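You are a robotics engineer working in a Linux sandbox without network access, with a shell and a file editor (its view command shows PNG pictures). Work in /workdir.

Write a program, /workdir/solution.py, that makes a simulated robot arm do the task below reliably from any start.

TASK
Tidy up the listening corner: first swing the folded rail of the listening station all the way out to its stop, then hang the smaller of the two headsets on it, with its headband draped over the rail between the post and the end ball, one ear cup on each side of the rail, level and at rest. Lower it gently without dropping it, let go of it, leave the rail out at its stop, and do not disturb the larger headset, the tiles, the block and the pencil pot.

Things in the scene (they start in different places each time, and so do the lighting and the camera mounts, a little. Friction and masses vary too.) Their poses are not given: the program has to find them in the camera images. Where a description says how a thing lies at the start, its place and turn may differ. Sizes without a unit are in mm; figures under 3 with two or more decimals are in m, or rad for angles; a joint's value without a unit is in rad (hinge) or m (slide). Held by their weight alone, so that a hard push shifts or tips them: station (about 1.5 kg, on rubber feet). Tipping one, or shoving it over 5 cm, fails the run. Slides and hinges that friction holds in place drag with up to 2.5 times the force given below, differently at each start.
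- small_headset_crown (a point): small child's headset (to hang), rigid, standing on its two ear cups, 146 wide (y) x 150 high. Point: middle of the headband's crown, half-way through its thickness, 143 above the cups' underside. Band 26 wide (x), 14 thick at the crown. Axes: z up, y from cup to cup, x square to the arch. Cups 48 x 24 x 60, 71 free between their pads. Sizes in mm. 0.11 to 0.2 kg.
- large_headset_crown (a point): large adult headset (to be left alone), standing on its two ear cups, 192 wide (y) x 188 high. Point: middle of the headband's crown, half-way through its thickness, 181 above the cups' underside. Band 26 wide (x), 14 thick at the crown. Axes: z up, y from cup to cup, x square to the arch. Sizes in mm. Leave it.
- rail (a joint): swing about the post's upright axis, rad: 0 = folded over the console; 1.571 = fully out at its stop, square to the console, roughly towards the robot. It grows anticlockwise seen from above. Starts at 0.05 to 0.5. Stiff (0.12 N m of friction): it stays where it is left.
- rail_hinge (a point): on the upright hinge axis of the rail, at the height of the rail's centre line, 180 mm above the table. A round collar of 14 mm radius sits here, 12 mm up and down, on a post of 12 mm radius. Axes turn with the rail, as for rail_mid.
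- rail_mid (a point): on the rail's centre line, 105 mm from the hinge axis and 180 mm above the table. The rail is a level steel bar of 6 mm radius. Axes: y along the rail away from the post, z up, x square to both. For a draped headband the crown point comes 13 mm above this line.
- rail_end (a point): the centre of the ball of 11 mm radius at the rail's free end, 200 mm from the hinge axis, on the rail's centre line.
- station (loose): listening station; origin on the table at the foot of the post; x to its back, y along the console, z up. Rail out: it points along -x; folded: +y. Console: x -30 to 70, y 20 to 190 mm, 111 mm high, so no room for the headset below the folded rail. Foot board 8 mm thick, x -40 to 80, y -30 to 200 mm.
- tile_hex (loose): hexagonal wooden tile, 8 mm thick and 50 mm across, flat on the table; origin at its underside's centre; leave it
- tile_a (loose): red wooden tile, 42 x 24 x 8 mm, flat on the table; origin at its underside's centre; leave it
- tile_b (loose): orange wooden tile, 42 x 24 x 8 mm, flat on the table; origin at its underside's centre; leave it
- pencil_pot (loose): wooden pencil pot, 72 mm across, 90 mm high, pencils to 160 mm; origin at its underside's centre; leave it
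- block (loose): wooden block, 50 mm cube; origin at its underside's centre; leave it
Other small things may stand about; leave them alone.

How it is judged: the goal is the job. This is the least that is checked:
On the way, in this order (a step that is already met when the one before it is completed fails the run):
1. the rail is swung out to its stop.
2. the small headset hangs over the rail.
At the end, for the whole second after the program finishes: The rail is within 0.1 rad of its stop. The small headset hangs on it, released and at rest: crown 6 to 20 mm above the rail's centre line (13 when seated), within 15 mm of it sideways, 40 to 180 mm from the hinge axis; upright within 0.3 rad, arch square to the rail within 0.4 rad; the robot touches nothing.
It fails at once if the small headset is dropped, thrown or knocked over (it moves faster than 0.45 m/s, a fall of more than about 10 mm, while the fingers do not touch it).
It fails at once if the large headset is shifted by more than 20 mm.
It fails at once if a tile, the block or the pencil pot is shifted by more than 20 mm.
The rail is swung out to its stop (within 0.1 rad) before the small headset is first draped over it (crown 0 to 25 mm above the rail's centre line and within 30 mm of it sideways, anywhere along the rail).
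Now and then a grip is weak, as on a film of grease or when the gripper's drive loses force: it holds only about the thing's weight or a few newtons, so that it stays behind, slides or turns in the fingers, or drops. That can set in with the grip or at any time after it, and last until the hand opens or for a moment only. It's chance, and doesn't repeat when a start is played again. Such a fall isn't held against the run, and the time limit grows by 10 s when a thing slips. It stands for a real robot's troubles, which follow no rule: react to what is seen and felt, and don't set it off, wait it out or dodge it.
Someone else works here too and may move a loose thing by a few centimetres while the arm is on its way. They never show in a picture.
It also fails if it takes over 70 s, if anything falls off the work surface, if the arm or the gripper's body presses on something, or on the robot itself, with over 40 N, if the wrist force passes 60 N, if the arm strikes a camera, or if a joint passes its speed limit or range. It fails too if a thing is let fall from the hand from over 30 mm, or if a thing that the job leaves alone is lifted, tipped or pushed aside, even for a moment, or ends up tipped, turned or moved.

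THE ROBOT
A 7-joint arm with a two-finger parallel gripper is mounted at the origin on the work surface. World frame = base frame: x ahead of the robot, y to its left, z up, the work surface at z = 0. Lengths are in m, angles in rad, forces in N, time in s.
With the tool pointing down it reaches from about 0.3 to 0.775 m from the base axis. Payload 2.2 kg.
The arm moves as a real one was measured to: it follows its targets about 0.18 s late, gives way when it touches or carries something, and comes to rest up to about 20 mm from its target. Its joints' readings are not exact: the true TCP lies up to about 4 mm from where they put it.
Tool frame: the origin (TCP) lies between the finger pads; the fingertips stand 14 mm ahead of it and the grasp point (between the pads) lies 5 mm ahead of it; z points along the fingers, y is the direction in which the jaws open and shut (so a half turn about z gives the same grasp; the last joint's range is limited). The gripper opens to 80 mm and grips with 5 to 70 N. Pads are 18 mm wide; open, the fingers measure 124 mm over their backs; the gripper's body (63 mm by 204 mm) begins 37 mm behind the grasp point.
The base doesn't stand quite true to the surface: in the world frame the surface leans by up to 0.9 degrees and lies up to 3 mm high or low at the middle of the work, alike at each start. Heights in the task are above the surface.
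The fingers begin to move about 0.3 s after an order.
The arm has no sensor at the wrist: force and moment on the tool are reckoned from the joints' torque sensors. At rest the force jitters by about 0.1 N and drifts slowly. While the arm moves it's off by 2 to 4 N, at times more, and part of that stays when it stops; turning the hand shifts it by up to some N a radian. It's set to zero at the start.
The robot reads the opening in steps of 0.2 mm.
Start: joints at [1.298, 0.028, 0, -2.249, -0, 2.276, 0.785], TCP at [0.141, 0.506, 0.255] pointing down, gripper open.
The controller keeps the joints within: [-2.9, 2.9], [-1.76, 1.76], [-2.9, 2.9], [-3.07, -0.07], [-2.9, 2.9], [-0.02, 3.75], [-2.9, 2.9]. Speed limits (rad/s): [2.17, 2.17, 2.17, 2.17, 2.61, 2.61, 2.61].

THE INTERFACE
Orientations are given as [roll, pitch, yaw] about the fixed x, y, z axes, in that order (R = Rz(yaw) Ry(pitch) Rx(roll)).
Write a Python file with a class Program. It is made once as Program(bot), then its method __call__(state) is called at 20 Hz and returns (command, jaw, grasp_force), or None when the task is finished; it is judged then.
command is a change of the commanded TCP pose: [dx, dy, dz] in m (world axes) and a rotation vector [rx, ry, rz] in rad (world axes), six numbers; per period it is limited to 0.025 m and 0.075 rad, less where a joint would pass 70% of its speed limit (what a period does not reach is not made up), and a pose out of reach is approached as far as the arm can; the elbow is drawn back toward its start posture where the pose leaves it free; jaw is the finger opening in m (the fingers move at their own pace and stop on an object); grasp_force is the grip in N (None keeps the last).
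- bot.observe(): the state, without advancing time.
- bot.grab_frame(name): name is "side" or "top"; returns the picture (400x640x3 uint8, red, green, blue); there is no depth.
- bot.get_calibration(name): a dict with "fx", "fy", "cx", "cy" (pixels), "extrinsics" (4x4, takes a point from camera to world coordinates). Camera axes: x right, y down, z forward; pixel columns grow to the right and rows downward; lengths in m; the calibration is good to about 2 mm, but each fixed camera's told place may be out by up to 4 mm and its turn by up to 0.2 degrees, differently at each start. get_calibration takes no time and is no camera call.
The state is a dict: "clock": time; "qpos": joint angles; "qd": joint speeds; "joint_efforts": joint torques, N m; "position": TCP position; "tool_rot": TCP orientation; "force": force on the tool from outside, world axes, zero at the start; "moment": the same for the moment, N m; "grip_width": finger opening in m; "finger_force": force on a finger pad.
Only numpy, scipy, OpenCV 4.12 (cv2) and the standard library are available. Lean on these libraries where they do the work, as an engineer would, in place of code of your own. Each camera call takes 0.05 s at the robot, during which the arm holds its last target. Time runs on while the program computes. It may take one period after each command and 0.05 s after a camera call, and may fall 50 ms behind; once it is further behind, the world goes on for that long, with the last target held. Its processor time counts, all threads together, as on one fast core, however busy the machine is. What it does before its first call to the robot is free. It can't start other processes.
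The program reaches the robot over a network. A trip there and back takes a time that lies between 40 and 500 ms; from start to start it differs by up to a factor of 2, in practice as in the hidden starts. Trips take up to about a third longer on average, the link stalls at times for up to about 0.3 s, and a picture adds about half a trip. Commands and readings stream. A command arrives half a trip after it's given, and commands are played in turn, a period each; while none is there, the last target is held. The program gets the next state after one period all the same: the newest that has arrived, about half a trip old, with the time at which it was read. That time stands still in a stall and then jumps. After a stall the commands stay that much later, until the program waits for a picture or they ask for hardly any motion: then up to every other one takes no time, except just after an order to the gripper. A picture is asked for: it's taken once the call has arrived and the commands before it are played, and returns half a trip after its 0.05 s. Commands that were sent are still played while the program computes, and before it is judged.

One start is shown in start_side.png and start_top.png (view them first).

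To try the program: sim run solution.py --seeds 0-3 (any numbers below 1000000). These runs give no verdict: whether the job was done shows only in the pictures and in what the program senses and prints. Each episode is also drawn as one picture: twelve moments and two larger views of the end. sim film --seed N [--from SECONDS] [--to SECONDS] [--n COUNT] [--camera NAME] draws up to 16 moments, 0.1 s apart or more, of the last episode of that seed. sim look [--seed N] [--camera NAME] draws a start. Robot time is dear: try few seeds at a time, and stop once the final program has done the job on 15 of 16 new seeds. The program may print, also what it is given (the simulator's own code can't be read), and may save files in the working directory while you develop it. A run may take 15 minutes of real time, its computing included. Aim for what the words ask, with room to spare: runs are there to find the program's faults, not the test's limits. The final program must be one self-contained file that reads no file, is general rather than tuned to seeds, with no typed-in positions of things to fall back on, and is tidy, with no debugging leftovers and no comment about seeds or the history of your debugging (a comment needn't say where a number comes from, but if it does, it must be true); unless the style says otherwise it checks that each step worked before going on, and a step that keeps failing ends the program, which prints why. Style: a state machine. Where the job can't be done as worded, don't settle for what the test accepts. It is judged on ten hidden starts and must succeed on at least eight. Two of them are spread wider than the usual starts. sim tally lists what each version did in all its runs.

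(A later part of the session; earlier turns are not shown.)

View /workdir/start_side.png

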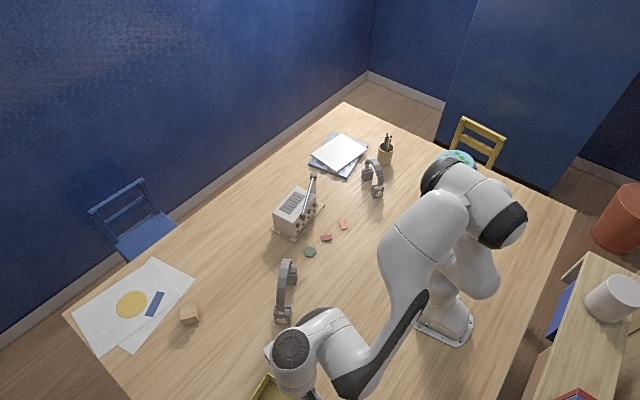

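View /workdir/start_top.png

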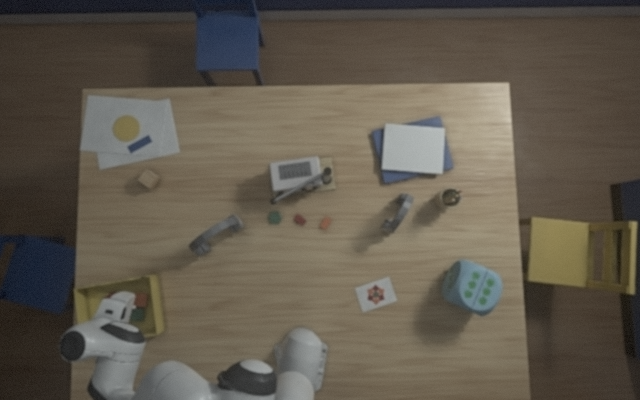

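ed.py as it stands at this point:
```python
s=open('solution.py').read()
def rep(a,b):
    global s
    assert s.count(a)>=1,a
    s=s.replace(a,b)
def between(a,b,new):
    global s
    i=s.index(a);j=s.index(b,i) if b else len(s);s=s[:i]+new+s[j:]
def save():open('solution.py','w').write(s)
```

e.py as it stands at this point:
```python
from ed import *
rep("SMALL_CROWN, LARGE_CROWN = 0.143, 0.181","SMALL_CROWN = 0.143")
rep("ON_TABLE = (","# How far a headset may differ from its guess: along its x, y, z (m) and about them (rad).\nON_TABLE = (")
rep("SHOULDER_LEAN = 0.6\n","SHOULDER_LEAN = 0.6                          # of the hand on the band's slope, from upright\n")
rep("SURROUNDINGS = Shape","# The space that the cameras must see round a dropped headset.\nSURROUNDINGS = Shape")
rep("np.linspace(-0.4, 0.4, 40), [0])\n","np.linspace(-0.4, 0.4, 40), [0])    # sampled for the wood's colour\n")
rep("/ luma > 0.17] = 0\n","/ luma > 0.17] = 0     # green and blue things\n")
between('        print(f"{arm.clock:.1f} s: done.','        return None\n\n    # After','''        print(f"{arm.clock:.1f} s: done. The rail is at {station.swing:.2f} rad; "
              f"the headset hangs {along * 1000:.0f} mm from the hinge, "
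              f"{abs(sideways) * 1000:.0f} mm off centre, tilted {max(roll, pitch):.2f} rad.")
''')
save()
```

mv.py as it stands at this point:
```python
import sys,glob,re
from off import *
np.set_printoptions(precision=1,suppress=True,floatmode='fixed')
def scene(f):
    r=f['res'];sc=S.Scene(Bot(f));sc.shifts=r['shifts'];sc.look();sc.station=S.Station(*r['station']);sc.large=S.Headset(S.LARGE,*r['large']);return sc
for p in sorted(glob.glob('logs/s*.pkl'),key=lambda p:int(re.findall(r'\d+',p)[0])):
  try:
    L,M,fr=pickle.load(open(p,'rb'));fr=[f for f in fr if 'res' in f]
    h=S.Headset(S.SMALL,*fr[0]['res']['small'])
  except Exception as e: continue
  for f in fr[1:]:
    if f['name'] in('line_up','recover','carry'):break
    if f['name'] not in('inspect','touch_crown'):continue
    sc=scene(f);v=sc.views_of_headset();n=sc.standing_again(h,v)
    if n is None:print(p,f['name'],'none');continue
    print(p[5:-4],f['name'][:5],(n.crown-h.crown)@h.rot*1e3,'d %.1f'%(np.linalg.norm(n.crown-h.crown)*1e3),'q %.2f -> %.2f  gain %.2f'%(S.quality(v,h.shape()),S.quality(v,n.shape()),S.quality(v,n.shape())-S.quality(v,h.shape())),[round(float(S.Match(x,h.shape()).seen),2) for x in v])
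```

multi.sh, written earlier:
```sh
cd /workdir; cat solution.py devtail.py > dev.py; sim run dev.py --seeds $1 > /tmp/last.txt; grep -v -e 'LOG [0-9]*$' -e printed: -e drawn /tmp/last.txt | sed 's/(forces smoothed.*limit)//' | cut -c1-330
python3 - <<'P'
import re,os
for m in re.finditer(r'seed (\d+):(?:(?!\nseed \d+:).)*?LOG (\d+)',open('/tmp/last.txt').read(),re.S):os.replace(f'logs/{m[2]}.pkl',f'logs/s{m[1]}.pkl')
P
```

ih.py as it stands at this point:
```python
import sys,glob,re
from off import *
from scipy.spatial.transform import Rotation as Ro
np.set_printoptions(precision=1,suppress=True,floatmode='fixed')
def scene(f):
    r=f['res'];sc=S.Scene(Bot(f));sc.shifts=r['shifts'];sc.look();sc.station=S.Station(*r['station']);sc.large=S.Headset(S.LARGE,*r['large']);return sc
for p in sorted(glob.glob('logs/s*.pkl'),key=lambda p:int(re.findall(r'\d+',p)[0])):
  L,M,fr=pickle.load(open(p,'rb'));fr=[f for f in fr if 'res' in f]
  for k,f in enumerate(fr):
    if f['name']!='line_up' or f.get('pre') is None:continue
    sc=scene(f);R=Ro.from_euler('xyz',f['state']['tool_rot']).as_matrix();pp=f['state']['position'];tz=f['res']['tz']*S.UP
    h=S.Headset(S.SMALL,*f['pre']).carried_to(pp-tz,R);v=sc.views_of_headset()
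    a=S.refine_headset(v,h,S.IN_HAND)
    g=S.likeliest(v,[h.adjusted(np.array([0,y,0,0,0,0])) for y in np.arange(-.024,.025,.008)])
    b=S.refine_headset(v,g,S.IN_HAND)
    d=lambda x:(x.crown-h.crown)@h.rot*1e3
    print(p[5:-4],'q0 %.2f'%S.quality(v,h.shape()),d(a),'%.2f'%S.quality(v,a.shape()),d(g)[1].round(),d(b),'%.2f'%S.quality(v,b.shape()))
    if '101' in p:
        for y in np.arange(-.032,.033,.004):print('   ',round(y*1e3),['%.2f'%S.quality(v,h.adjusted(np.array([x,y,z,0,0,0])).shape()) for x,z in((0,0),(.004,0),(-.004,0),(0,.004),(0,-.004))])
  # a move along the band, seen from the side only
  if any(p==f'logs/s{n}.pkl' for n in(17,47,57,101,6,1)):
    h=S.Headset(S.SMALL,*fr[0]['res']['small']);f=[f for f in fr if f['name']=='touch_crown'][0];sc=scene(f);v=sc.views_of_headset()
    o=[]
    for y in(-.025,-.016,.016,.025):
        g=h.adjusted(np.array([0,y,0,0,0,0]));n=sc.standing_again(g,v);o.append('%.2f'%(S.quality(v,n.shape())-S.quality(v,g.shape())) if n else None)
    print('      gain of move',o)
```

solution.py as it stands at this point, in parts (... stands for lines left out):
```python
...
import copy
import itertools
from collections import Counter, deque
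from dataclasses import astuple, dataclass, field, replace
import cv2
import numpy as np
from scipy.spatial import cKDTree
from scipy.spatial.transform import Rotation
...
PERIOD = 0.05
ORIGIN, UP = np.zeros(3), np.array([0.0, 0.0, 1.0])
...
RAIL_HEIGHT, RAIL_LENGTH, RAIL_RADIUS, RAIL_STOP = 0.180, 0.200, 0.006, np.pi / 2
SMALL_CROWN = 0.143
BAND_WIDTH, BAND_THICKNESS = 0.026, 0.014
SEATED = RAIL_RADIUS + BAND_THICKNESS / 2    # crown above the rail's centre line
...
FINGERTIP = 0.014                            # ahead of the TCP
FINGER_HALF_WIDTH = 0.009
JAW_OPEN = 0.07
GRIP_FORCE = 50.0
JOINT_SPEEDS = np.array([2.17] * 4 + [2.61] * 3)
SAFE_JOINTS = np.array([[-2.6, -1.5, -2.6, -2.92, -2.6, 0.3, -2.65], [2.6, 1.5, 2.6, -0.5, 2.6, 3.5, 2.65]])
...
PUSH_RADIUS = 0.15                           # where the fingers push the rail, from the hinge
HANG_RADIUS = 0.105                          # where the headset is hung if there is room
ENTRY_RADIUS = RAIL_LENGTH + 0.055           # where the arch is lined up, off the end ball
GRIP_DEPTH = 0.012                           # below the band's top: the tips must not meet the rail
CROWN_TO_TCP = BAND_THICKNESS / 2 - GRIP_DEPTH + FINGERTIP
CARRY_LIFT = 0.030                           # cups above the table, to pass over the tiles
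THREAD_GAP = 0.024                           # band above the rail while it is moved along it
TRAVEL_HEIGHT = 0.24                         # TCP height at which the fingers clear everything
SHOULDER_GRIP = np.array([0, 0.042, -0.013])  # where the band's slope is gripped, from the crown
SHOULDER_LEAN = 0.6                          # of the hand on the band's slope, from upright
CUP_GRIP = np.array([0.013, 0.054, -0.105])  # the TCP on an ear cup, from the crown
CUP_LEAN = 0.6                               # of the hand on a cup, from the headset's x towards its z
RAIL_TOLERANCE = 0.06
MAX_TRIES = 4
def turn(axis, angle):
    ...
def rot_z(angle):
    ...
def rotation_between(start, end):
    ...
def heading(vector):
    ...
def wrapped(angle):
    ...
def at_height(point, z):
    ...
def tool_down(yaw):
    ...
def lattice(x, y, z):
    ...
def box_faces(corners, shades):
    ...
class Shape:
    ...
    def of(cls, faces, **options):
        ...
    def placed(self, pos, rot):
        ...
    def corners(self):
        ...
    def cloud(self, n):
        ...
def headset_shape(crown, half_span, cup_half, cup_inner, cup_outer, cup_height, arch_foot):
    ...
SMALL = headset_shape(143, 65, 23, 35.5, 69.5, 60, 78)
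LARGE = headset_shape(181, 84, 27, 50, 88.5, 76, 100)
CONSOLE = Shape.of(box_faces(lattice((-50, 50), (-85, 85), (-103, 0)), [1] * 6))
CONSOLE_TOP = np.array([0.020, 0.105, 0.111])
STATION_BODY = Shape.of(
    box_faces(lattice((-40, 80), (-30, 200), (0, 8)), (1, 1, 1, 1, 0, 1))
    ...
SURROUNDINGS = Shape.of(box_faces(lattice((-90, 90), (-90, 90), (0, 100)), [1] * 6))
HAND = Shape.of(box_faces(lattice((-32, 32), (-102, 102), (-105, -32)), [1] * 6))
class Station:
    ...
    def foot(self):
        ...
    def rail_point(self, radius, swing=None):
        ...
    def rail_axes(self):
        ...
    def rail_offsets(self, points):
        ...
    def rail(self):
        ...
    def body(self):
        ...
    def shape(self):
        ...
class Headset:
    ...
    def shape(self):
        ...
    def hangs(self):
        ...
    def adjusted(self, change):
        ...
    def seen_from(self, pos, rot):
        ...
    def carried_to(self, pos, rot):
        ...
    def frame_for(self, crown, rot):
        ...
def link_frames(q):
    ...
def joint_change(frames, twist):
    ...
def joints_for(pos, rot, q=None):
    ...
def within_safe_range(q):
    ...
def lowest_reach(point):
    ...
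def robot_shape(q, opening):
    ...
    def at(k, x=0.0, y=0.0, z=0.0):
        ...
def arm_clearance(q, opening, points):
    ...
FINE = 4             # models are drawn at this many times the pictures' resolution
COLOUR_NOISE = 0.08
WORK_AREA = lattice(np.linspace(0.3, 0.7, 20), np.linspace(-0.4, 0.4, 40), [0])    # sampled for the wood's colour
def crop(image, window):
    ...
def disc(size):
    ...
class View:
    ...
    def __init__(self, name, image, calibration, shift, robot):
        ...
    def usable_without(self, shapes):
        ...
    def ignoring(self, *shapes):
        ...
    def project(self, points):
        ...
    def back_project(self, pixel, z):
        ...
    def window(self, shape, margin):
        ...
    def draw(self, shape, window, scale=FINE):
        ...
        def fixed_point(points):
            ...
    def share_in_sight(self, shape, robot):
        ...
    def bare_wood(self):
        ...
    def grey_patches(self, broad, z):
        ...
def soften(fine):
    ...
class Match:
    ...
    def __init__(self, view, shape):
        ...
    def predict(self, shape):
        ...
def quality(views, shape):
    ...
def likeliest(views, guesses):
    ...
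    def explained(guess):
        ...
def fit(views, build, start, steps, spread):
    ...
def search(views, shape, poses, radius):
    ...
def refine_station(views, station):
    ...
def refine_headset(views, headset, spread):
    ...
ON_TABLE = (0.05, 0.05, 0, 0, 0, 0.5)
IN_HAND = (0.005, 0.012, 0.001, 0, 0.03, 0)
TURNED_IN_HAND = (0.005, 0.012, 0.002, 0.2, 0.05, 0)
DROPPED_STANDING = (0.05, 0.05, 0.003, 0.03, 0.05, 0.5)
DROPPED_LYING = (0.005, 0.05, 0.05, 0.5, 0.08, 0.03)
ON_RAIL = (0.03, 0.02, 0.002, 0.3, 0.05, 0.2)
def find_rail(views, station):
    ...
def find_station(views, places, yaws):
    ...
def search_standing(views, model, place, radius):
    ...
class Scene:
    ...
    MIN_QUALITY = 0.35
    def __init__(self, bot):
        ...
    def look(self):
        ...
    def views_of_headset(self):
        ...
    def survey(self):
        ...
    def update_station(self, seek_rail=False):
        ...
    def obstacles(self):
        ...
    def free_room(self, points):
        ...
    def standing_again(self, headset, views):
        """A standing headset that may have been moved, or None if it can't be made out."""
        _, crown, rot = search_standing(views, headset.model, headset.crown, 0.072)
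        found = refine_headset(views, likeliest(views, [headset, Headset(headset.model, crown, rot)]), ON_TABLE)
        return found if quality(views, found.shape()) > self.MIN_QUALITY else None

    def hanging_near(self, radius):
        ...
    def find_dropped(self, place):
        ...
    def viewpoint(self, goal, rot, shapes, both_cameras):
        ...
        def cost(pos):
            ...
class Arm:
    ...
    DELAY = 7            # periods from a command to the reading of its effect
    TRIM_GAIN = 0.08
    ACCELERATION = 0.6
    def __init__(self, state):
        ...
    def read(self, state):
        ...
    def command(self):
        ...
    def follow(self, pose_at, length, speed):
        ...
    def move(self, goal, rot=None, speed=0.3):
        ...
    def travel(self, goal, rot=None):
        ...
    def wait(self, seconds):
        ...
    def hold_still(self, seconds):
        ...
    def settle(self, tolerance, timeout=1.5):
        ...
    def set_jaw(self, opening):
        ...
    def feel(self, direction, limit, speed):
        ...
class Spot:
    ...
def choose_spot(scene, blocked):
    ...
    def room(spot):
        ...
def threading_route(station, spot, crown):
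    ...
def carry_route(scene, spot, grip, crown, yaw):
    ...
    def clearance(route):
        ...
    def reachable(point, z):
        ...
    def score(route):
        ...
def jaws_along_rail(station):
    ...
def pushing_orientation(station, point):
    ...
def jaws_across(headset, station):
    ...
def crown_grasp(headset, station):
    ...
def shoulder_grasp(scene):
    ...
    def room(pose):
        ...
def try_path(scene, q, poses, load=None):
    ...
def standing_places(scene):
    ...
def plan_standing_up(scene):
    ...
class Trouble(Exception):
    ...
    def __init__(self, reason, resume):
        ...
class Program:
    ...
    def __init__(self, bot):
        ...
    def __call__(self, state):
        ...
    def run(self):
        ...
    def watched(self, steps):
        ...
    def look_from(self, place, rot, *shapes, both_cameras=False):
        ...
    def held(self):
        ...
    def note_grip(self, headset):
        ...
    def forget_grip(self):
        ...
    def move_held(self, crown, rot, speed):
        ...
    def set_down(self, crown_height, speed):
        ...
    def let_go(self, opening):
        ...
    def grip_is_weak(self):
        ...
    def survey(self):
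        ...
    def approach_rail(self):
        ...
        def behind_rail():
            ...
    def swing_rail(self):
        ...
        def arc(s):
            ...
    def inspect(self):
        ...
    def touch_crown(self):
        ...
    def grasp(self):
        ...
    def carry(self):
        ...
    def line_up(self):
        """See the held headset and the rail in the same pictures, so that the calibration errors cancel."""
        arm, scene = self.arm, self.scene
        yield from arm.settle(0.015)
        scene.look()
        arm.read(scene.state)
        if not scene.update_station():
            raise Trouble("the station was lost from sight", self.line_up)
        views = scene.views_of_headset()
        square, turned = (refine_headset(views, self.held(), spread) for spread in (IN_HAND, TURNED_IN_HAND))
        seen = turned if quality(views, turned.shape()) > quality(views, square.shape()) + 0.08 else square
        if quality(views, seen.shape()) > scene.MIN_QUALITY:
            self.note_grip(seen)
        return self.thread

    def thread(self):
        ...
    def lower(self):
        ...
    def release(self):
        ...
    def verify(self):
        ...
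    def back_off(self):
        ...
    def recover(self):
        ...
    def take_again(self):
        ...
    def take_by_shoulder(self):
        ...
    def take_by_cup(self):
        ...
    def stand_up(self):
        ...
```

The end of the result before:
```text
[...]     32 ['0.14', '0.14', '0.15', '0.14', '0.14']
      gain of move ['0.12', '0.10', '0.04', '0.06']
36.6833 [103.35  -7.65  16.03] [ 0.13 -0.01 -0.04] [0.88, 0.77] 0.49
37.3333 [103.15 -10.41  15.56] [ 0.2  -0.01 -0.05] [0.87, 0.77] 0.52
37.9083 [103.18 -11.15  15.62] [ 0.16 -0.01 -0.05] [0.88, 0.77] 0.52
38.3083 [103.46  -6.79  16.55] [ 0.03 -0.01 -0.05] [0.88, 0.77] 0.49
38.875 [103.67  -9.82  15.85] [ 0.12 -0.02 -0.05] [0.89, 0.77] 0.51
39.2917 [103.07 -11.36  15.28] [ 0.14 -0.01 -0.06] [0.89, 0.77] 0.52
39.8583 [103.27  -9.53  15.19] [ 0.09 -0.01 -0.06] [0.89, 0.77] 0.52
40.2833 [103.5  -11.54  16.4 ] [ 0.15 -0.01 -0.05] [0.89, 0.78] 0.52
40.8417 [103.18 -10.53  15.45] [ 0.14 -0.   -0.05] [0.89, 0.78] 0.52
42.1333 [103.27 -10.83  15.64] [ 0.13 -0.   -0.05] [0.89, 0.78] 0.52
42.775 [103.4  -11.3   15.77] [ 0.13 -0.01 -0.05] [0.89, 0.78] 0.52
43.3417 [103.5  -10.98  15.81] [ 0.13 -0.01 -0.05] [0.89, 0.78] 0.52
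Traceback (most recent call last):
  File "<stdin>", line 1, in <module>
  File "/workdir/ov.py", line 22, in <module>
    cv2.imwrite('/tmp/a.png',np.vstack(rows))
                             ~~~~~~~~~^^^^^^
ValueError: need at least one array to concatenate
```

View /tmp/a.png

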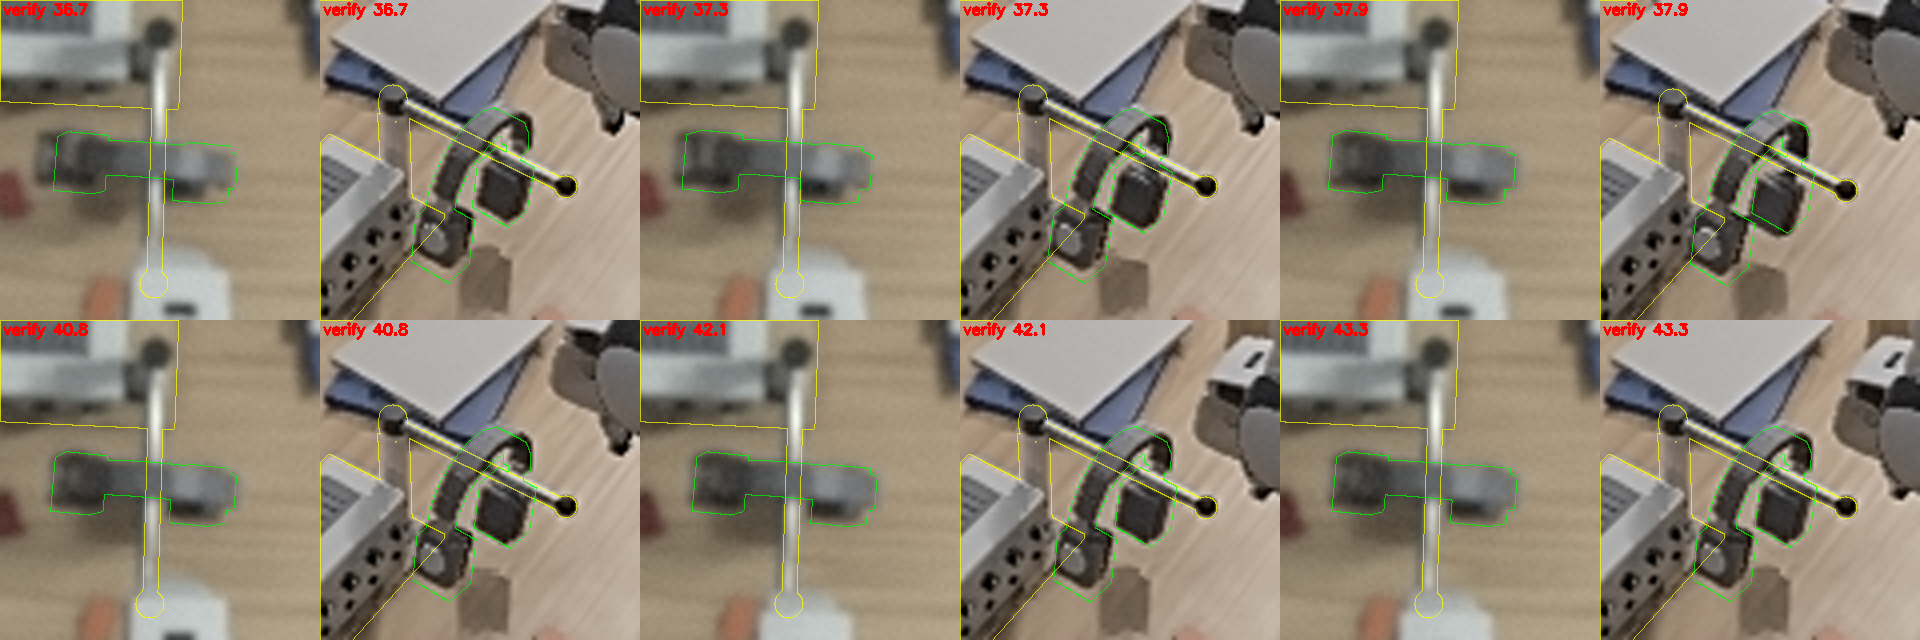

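```bash
cd /workdir; cp solution.py sol_v55.py; cat > e.py <<'EOF'
from ed import *
rep('''        return found if quality(views, found.shape()) > self.MIN_QUALITY else None

    def hanging_near''','''        before, after = quality(views, headset.shape()), quality(views, found.shape())
        if after < self.MIN_QUALITY:
            return None
        # Seen by one camera only, a fit can creep into the headset's shadow: a move has to show clearly.
        return found if after > before + 0.06 else headset

    def hanging_near''')
rep('''        square, turned = (refine_headset(views, self.held(), spread) for spread in (IN_HAND, TURNED_IN_HAND))
''','''        along_band = [self.held().adjusted(np.r_[0, y, 0, ORIGIN]) for y in np.linspace(-0.024, 0.024, 5)]
        guess = likeliest(views, along_band)
        square, turned = (refine_headset(views, guess, spread) for spread in (IN_HAND, TURNED_IN_HAND))
''')
save()
EOF
python3 e.py; sed -i 's/np.arange(-.024,.025,.008)/np.linspace(-.024,.024,5)/' ih.py; python3 ih.py | grep '^s'; python3 mv.py | awk '$0!~/d 0.0/'; bash multi.sh 101 2>&1 | tail; python3 bias.py 101
```

```text
s1 q0 0.59 [-2.7 -1.3 -0.0] 0.67 0.0 [-2.7 -1.3 -0.0] 0.67
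s5 q0 0.55 [-0.2  1.0 -0.1] 0.56 0.0 [-0.2  1.0 -0.1] 0.56
s7 q0 0.64 [ 0.4  0.5 -0.5] 0.65 0.0 [ 0.4  0.5 -0.5] 0.65
s8 q0 0.52 [-2.2 -2.5  0.0] 0.55 0.0 [-2.2 -2.5  0.0] 0.55
s9 q0 0.42 [ 1.7 11.0 -0.1] 0.61 12.0 [ 1.4 11.7 -0.0] 0.61
s10 q0 0.63 [-1.4  3.7 -0.1] 0.63 0.0 [-1.4  3.7 -0.1] 0.63
s11 q0 0.37 [-0.9 10.2 -0.1] 0.48 12.0 [-1.1 11.4 -0.0] 0.47
s11 q0 0.52 [-0.7  2.1 -0.1] 0.53 0.0 [-0.7  2.1 -0.1] 0.53
s17 q0 0.51 [-5.3  0.5 -0.2] 0.56 0.0 [-5.3  0.5 -0.2] 0.56
s21 q0 0.50 [ 0.0 -1.8  0.4] 0.52 0.0 [ 0.0 -1.8  0.4] 0.52
s22 q0 0.57 [-3.3  1.1 -0.2] 0.57 0.0 [-3.3  1.1 -0.2] 0.57
s28 q0 0.61 [-3.9  1.5 -0.3] 0.65 0.0 [-3.9  1.5 -0.3] 0.65
s29 q0 0.54 [-3.4  5.7  0.1] 0.63 0.0 [-3.4  5.7  0.1] 0.63
s33 q0 0.48 [-1.1 -3.3 -0.1] 0.51 0.0 [-1.1 -3.3 -0.1] 0.51
s37 q0 0.58 [ 2.6 -1.2 -0.2] 0.66 0.0 [ 2.6 -1.2 -0.2] 0.66
s45 q0 0.60 [ 1.6  3.5 -0.3] 0.65 0.0 [ 1.6  3.5 -0.3] 0.65
s47 q0 0.61 [-1.6  0.7 -0.3] 0.62 0.0 [-1.6  0.7 -0.3] 0.62
s53 q0 0.46 [-2.5  3.1  0.7] 0.51 0.0 [-2.5  3.1  0.7] 0.51
s57 q0 0.51 [2.0 4.4 0.2] 0.54 0.0 [2.0 4.4 0.2] 0.54
s101 q0 0.24 [-6.9  9.8 -0.1] 0.29 -24.0 [  2.5 -27.8   0.1] 0.46
s2 touch [-23.7 -12.6   0.0] d 26.8 q 0.22 -> 0.39  gain 0.18 [0.0, 0.72]
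s2 inspe [-17.2 -10.9   0.0] d 20.4 q 0.21 -> 0.48  gain 0.27 [0.0, 0.92]
s2 touch [-16.2 -10.9   0.0] d 19.5 q 0.22 -> 0.46  gain 0.24 [0.0, 0.78]
s3 inspe [17.6 17.4  0.0] d 24.8 q 0.23 -> 0.66  gain 0.43 [0.39, 0.96]
s3 inspe [17.6 17.4  0.0] d 24.8 q 0.22 -> 0.66  gain 0.44 [0.39, 0.96]
s3 inspe [17.6 17.2  0.0] d 24.6 q 0.22 -> 0.66  gain 0.44 [0.38, 0.97]
s3 inspe [17.6 17.4  0.0] d 24.7 q 0.23 -> 0.66  gain 0.43 [0.39, 0.97]
s8 touch [14.3  8.8  0.0] d 16.8 q 0.33 -> 0.73  gain 0.40 [0.46, 0.7]
s8 inspe [14.6  8.0  0.0] d 16.7 q 0.29 -> 0.74  gain 0.44 [0.54, 0.8]
s8 touch [14.3  8.3  0.0] d 16.6 q 0.29 -> 0.74  gain 0.45 [0.5, 0.58]
s9 touch [-13.1  17.0   0.0] d 21.4 q 0.12 -> 0.61  gain 0.49 [0.03, 0.82]
s9 inspe [-12.3  17.8   0.0] d 21.6 q 0.15 -> 0.61  gain 0.46 [0.19, 0.97]
s9 touch [-12.1  17.7   0.0] d 21.4 q 0.17 -> 0.62  gain 0.45 [0.27, 0.8]
s33 touch [ 12.6 -14.0   0.0] d 18.8 q 0.23 -> 0.71  gain 0.48 [0.38, 0.76]
s33 inspe [ 11.8 -14.9   0.0] d 19.0 q 0.23 -> 0.72  gain 0.49 [0.36, 0.99]
s33 touch [ 12.0 -14.2   0.0] d 18.5 q 0.26 -> 0.70  gain 0.43 [0.31, 0.78]
seed 101: ran (36.93 s, 1.32 s of it while the program computed)
  peaks : {'wrist_N': 4.5, 'joint_speed': 0.36}
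    35.2 s: done. The rail is at 1.58 rad; the headset hangs 103 mm from the hinge, 4 mm off centre, tilted 0.04 rad.
    END [103.2  -3.6  18.7] [ 0.04 -0.01 -0.03] swing 1.575 minff 49
    LOG 657853 survey@0.0 approac@0.0 swing_r@5.7 inspect@10.6 touch_c@13.0 grasp@17.5 carry@21.6 line_up@24.8 thread@25.5 lower@28.7 release@30.9 verify@32.5 tz -1.2
1 run
101 truth both/top/side [-3.2 -6.9 -1.2] err kin,cur,side,xy,zfree,tight [2.9 2.6 7.3 2.8 2.3 3.0] [0.08, 0.79] seat z 1.8 tz -1.2 [0.8 0.7 0.0]
```

```bash
cd /workdir; md5sum solution.py; sim run solution.py --seeds 108-115
```

```text
f2b3e67826930f8cd5f95c35ccaf3a78  solution.py
seed 108: ran (36.32 s, 1.42 s of it while the program computed)
  peaks (forces smoothed over 0.04 s; joint_speed as a share of its limit): {'wrist_N': 4.01, 'joint_speed': 0.45}; upsets: ['small_headset was moved 27 mm at 2.5 s']
  printed:
    34.7 s: done. The rail is at 1.58 rad; the headset hangs 92 mm from the hinge, 4 mm off centre, tilted 0.03 rad.
seed 109: ran (38.03 s, 1.36 s of it while the program computed)
  peaks (forces smoothed over 0.04 s; joint_speed as a share of its limit): {'wrist_N': 3.91, 'joint_speed': 0.47}
  printed:
    36.3 s: done. The rail is at 1.58 rad; the headset hangs 101 mm from the hinge, 2 mm off centre, tilted 0.01 rad.
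seed 110: ran (36.18 s, 1.44 s of it while the program computed)
  peaks (forces smoothed over 0.04 s; joint_speed as a share of its limit): {'wrist_N': 3.62, 'joint_speed': 0.46}
  printed:
    34.6 s: done. The rail is at 1.58 rad; the headset hangs 103 mm from the hinge, 7 mm off centre, tilted 0.10 rad.
seed 111: ran (36.54 s, 1.36 s of it while the program computed)
  peaks (forces smoothed over 0.04 s; joint_speed as a share of its limit): {'wrist_N': 4.0, 'joint_speed': 0.38}
  printed:
    34.9 s: done. The rail is at 1.58 rad; the headset hangs 102 mm from the hinge, 2 mm off centre, tilted 0.02 rad.
seed 112: ran (37.84 s, 1.32 s of it while the program computed)
  peaks (forces smoothed over 0.04 s; joint_speed as a share of its limit): {'wrist_N': 4.11, 'joint_speed': 0.42}
  printed:
    36.1 s: done. The rail is at 1.58 rad; the headset hangs 103 mm from the hinge, 0 mm off centre, tilted 0.02 rad.
seed 113: ran (37.99 s, 1.21 s of it while the program computed)
  peaks (forces smoothed over 0.04 s; joint_speed as a share of its limit): {'wrist_N': 4.33, 'joint_speed': 0.39}
  printed:
    36.4 s: done. The rail is at 1.57 rad; the headset hangs 102 mm from the hinge, 3 mm off centre, tilted 0.04 rad.
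seed 114: ran (36.45 s, 1.21 s of it while the program computed)
  peaks (forces smoothed over 0.04 s; joint_speed as a share of its limit): {'wrist_N': 6.31, 'joint_speed': 0.33}
  printed:
    34.8 s: done. The rail is at 1.59 rad; the headset hangs 104 mm from the hinge, 3 mm off centre, tilted 0.02 rad.
seed 115: ran (35.61 s, 1.27 s of it while the program computed)
  peaks (forces smoothed over 0.04 s; joint_speed as a share of its limit): {'wrist_N': 3.77, 'joint_speed': 0.34}
  printed:
    34.0 s: done. The rail is at 1.58 rad; the headset hangs 104 mm from the hinge, 7 mm off centre, tilted 0.06 rad.
seed 108 drawn, picture: /workdir/pics/film_65_108.png
seed 109 drawn, picture: /workdir/pics/film_65_109.png
seed 110 drawn, picture: /workdir/pics/film_65_110.png
seed 111 drawn, picture: /workdir/pics/film_65_111.png
seed 112 drawn, picture: /workdir/pics/film_65_112.png
seed 113 drawn, picture: /workdir/pics/film_65_113.png
seed 114 drawn, picture: /workdir/pics/film_65_114.png
seed 115 drawn, picture: /workdir/pics/film_65_115.png
8 run
```

```bash
cd /workdir; sim run solution.py --seeds 116-123; cat > ends.py <<'EOF'
import sys,glob,cv2,numpy as np,os
o=[]
for s in sys.argv[2:]:
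    p=max(glob.glob(f'pics/film_*_{s}.png'),key=os.path.getmtime);im=cv2.imread(p)
    t=im[675:,:600][80:340,70:510];d=im[675:,600:][130:390,150:450]
    o.append(cv2.putText(np.hstack([t,d]).copy(),s,(5,22),0,.8,(0,255,255),2))
cv2.imwrite(sys.argv[1],np.vstack([np.hstack(o[i:i+2]) for i in range(0,len(o),2)]))
EOF
python3 ends.py /tmp/a.png $(seq 108 115); python3 ends.py /tmp/b.png $(seq 116 123)
```

View /tmp/a.png

View /tmp/b.png

```text
seed 116: ran (49.47 s, 1.48 s of it while the program computed)
  peaks (forces smoothed over 0.04 s; joint_speed as a share of its limit): {'wrist_N': 3.69, 'joint_speed': 0.35}
  printed:
    13.2 s, inspect: the rail is only at 0.27 rad.
    47.8 s: done. The rail is at 1.57 rad; the headset hangs 106 mm from the hinge, 3 mm off centre, tilted 0.04 rad.
seed 117: ran (36.66 s, 1.28 s of it while the program computed)
  peaks (forces smoothed over 0.04 s; joint_speed as a share of its limit): {'wrist_N': 4.03, 'joint_speed': 0.38}; upsets: ['small_headset was moved 29 mm at 12.1 s']
  printed:
    35.0 s: done. The rail is at 1.57 rad; the headset hangs 106 mm from the hinge, 4 mm off centre, tilted 0.04 rad.
seed 118: ran (37.23 s, 1.22 s of it while the program computed)
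  peaks (forces smoothed over 0.04 s; joint_speed as a share of its limit): {'wrist_N': 3.51, 'joint_speed': 0.35}; upsets: ['small_headset was moved 15 mm at 2.2 s']
  printed:
    35.3 s: done. The rail is at 1.58 rad; the headset hangs 104 mm from the hinge, 7 mm off centre, tilted 0.06 rad.
seed 119: ran (41.53 s, 1.48 s of it while the program computed)
  peaks (forces smoothed over 0.04 s; joint_speed as a share of its limit): {'wrist_N': 4.57, 'joint_speed': 0.39}; upsets: ['small_headset was moved 27 mm at 14.8 s']
  printed:
    15.7 s, touch_crown: the small headset has been moved.
    39.9 s: done. The rail is at 1.56 rad; the headset hangs 104 mm from the hinge, 2 mm off centre, tilted 0.03 rad.
seed 120: ran (53.78 s, 1.84 s of it while the program computed)
  peaks (forces smoothed over 0.04 s; joint_speed as a share of its limit): {'wrist_N': 4.51, 'joint_speed': 0.48}
  printed:
    22.6 s, carry: the headset slipped out of the fingers.
    52.1 s: done. The rail is at 1.57 rad; the headset hangs 100 mm from the hinge, 4 mm off centre, tilted 0.04 rad.
seed 121: ran (39.78 s, 1.64 s of it while the program computed)
  peaks (forces smoothed over 0.04 s; joint_speed as a share of its limit): {'wrist_N': 3.19, 'joint_speed': 0.41}; upsets: ['small_headset was moved 15 mm at 14.0 s']
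  printed:
    14.8 s, touch_crown: the small headset has been moved.
    38.1 s: done. The rail is at 1.58 rad; the headset hangs 101 mm from the hinge, 4 mm off centre, tilted 0.05 rad.
seed 122: ran (40.04 s, 1.68 s of it while the program computed)
  peaks (forces smoothed over 0.04 s; joint_speed as a share of its limit): {'wrist_N': 3.41, 'joint_speed': 0.4}; upsets: ['small_headset was moved 25 mm at 13.2 s']
  printed:
    14.2 s, touch_crown: the small headset has been moved.
    38.4 s: done. The rail is at 1.57 rad; the headset hangs 101 mm from the hinge, 2 mm off centre, tilted 0.01 rad.
seed 123: ran (39.88 s, 1.07 s of it while the program computed)
  peaks (forces smoothed over 0.04 s; joint_speed as a share of its limit): {'wrist_N': 3.92, 'joint_speed': 0.48}; upsets: ['small_headset was moved 18 mm at 1.6 s']
  printed:
    38.2 s: done. The rail is at 1.58 rad; the headset hangs 100 mm from the hinge, 1 mm off centre, tilted 0.01 rad.
seed 116 drawn, picture: /workdir/pics/film_73_116.png
seed 117 drawn, picture: /workdir/pics/film_73_117.png
seed 118 drawn, picture: /workdir/pics/film_73_118.png
seed 119 drawn, picture: /workdir/pics/film_73_119.png
seed 120 drawn, picture: /workdir/pics/film_73_120.png
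seed 121 drawn, picture: /workdir/pics/film_73_121.png
seed 122 drawn, picture: /workdir/pics/film_73_122.png
seed 123 drawn, picture: /workdir/pics/film_73_123.png
8 run
```

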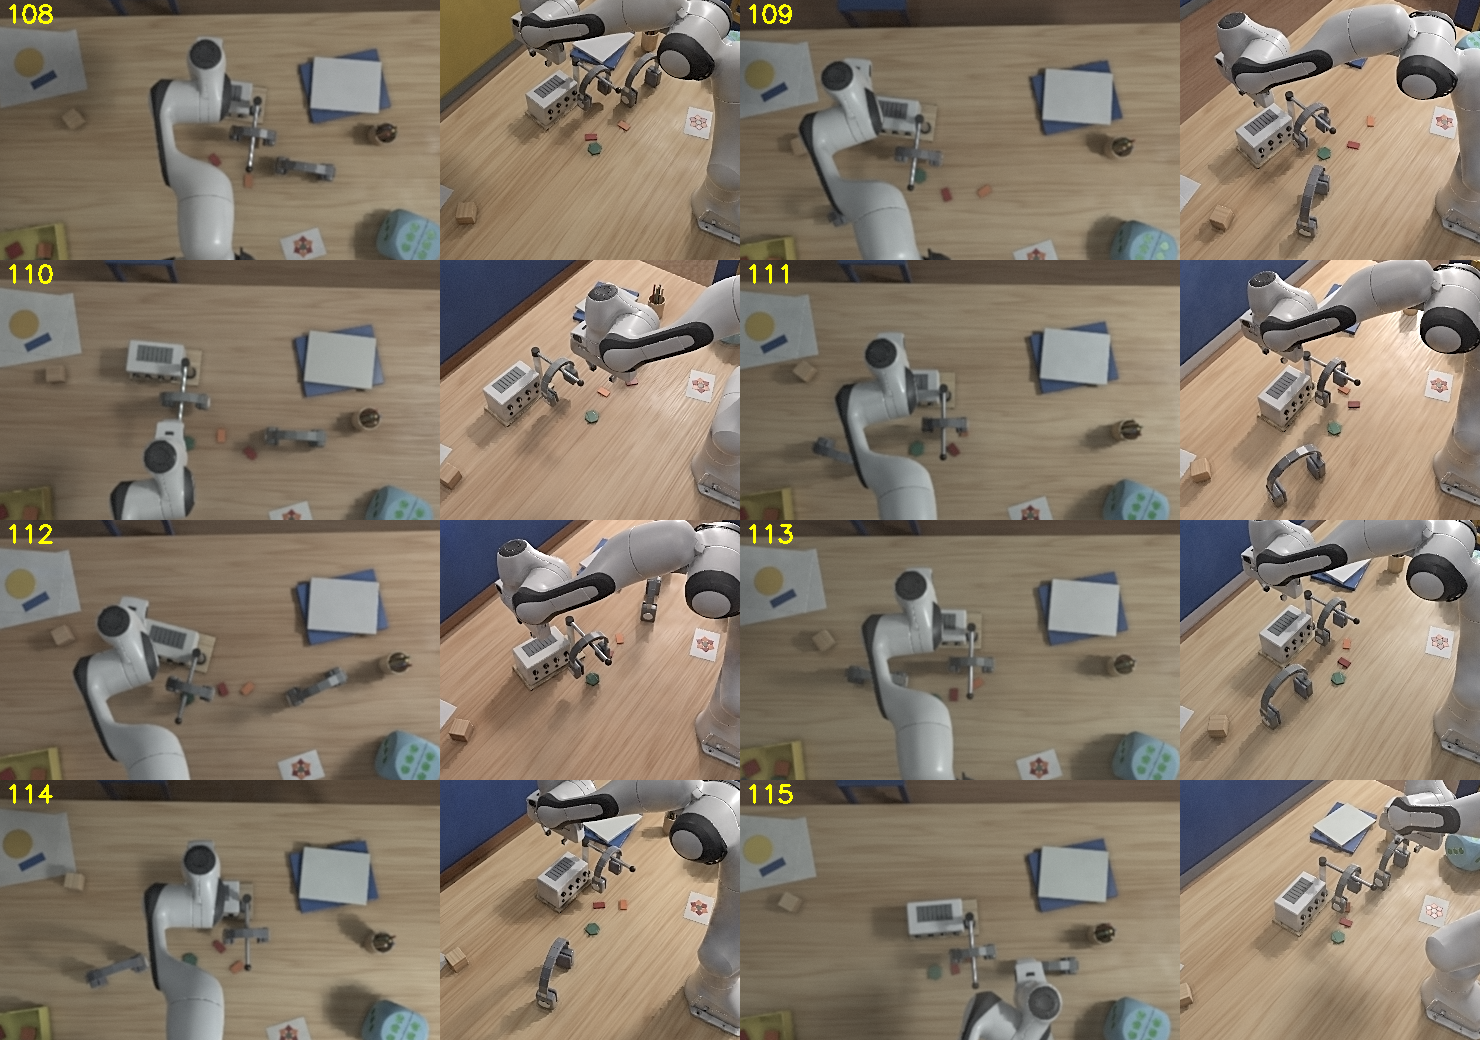

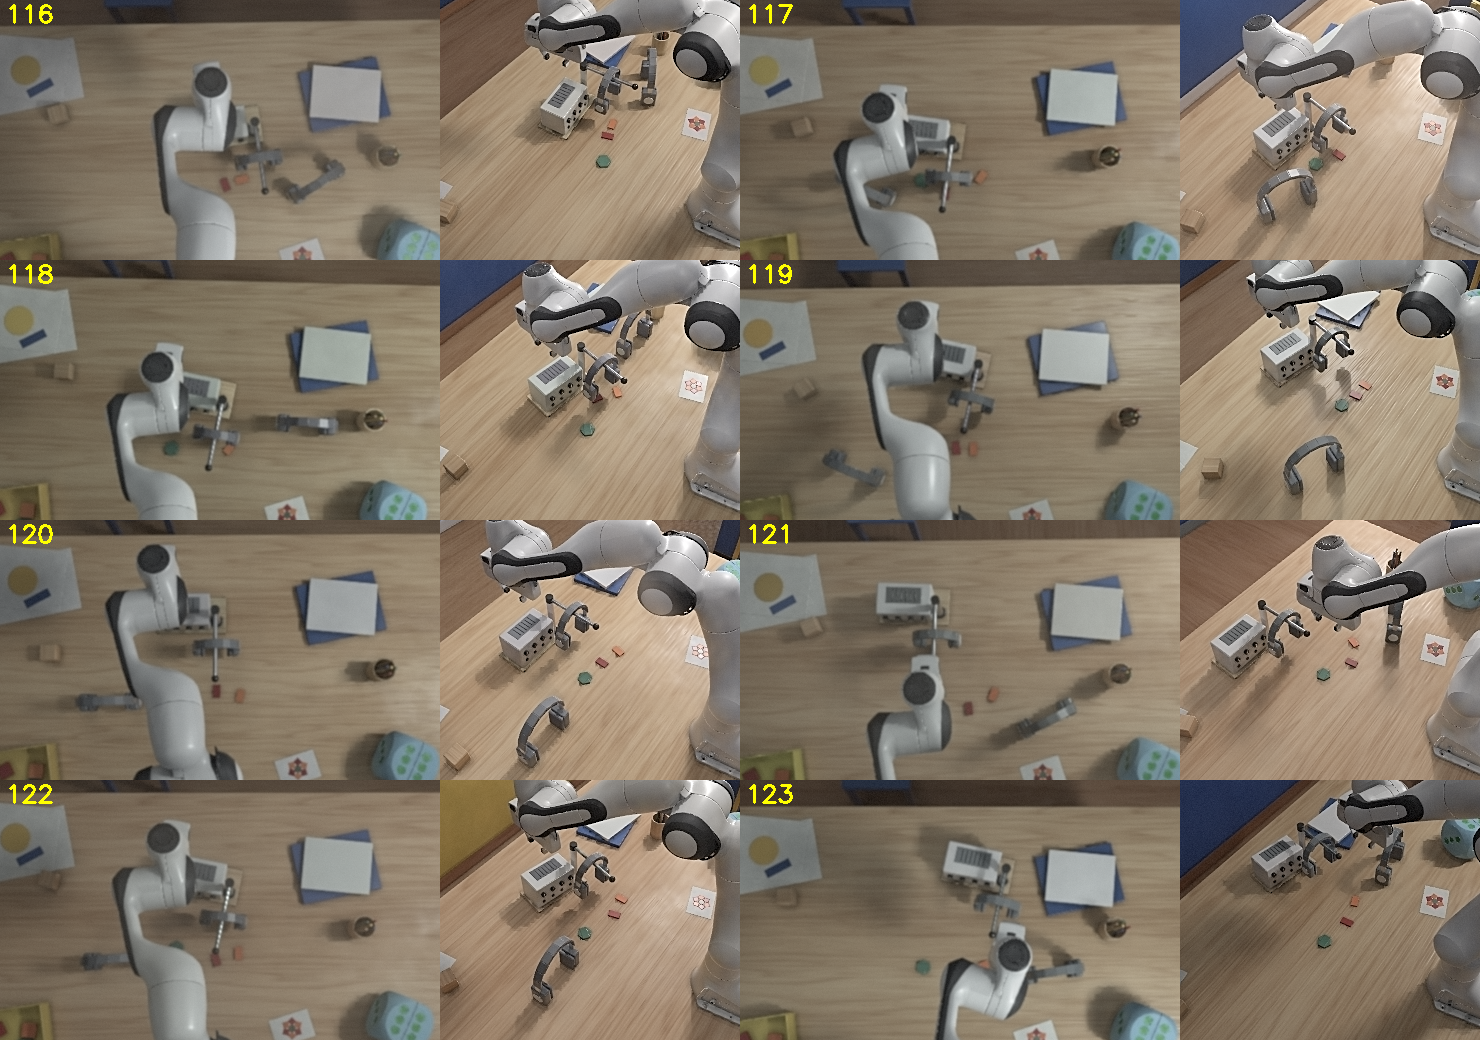

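```bash
cd /workdir; sim film --seed 116 --from 0 --to 22 --n 16 --camera side; sim film --seed 120 --from 20.5 --to 25 --n 12 --camera side; sim tally | tail -40; md5sum solution.py
```

```text
picture: /workdir/pics/part_2_116.png
picture: /workdir/pics/part_3_120.png
versions 1-8: 28 runs
version 9, dev.py: 2 runs, on seeds 10-11; peak wrist force 5 N, highest fall 15 mm, largest shift of a thing to be left alone 0 mm
version 10, dev.py: 1 runs, on seeds 4; peak wrist force 4 N, highest fall 45 mm, largest shift of a thing to be left alone 4 mm
version 11, dev.py: 1 runs, on seeds 5; peak wrist force 6 N, highest fall 3 mm, largest shift of a thing to be left alone 11 mm
version 12, dev.py: 1 runs, on seeds 1; peak wrist force 5 N, highest fall 7 mm, largest shift of a thing to be left alone 0 mm
version 13, dev.py: 6 runs, on seeds 17,21,28,45,47,53; peak wrist force 9 N, highest fall 4 mm, largest shift of a thing to be left alone 12 mm
version 14, dev.py: 4 runs, on seeds 22,37,45,53; peak wrist force 5 N, highest fall 0 mm, largest shift of a thing to be left alone 0 mm
version 15, dev.py: 3 runs, on seeds 29,33,57; peak wrist force 5 N, highest fall 0 mm, largest shift of a thing to be left alone 0 mm
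version 16, dev.py: 1 runs, on seeds 29; peak wrist force 5 N, highest fall 0 mm, largest shift of a thing to be left alone 0 mm
version 17, solution.py: 8 runs, on seeds 100-107; peak wrist force 6 N, highest fall 1 mm, largest shift of a thing to be left alone 0 mm
version 18, dev.py: 1 runs, on seeds 101; peak wrist force 4 N, highest fall 1 mm, largest shift of a thing to be left alone 0 mm
version 19, dev.py: 1 runs, on seeds 101; peak wrist force 4 N, highest fall 0 mm, largest shift of a thing to be left alone 0 mm
version 20, solution.py as it stands: 16 runs, on seeds 108-123; peak wrist force 6 N, highest fall 0 mm, largest shift of a thing to be left alone 0 mm
f2b3e67826930f8cd5f95c35ccaf3a78  solution.py
```

View /workdir/pics/part_2_116.png

View /workdir/pics/part_3_120.png

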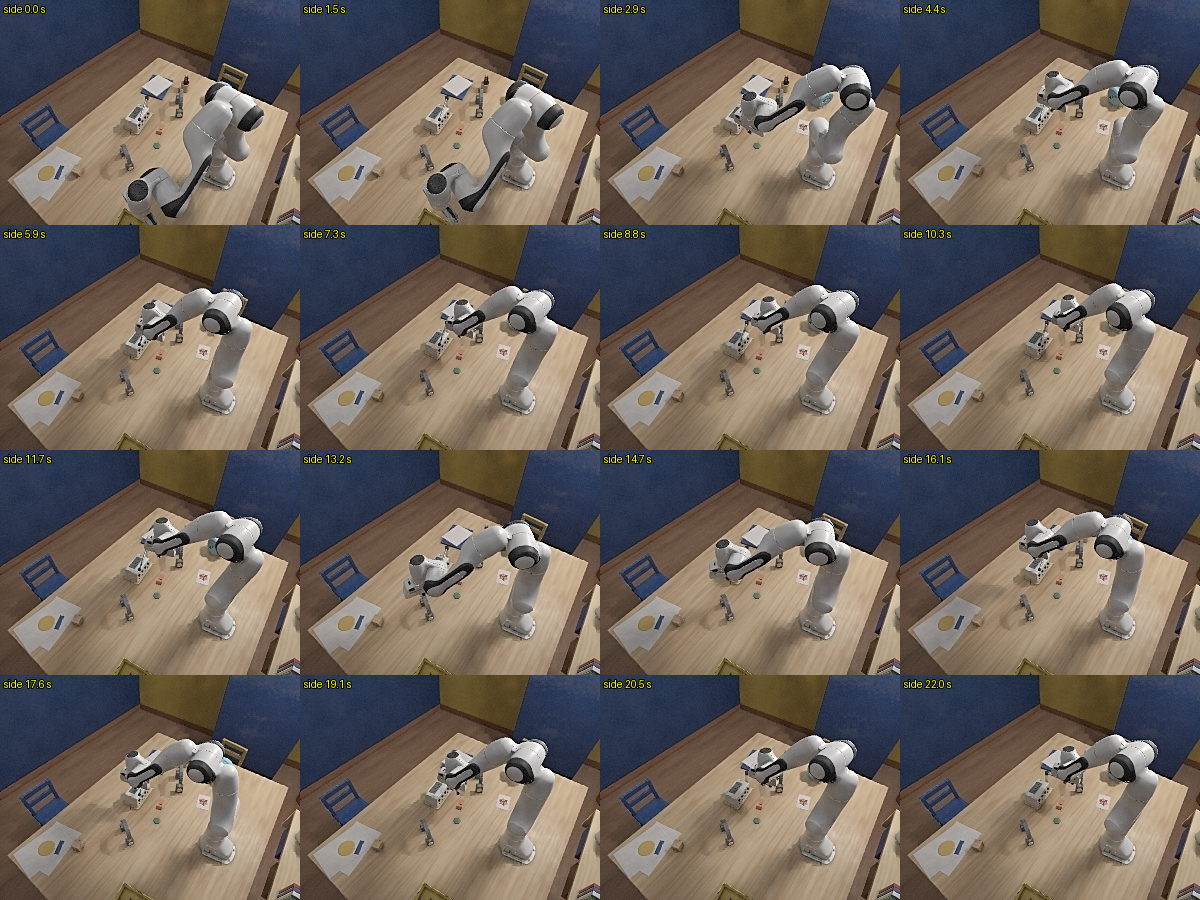

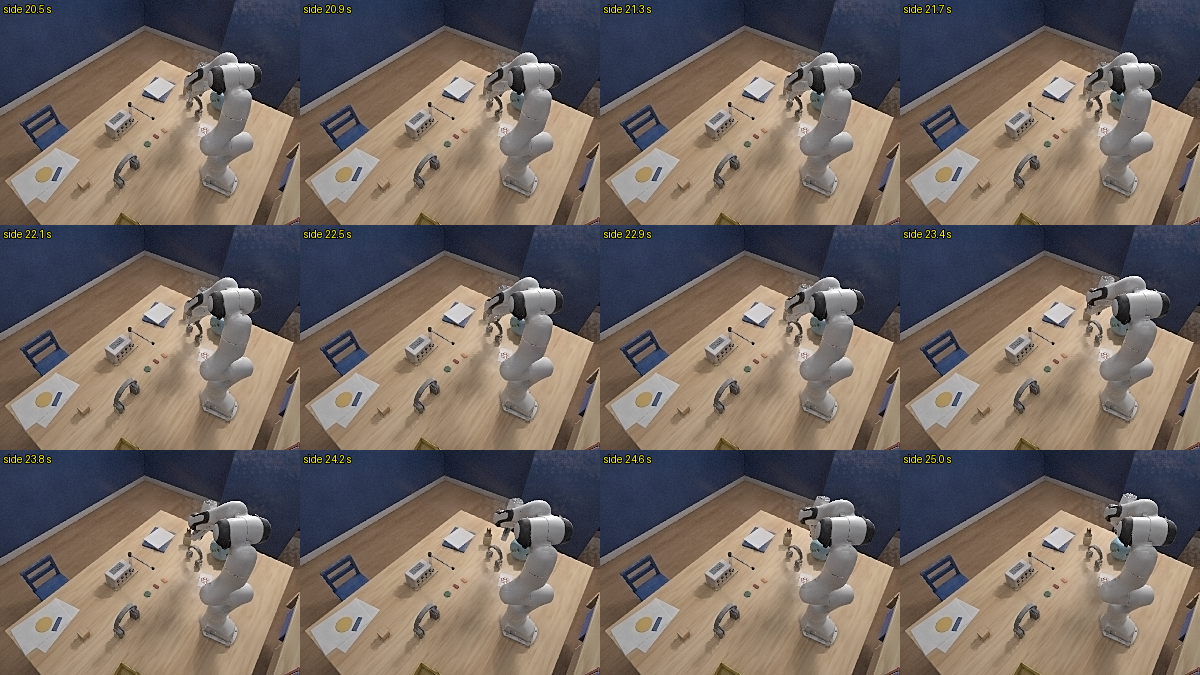

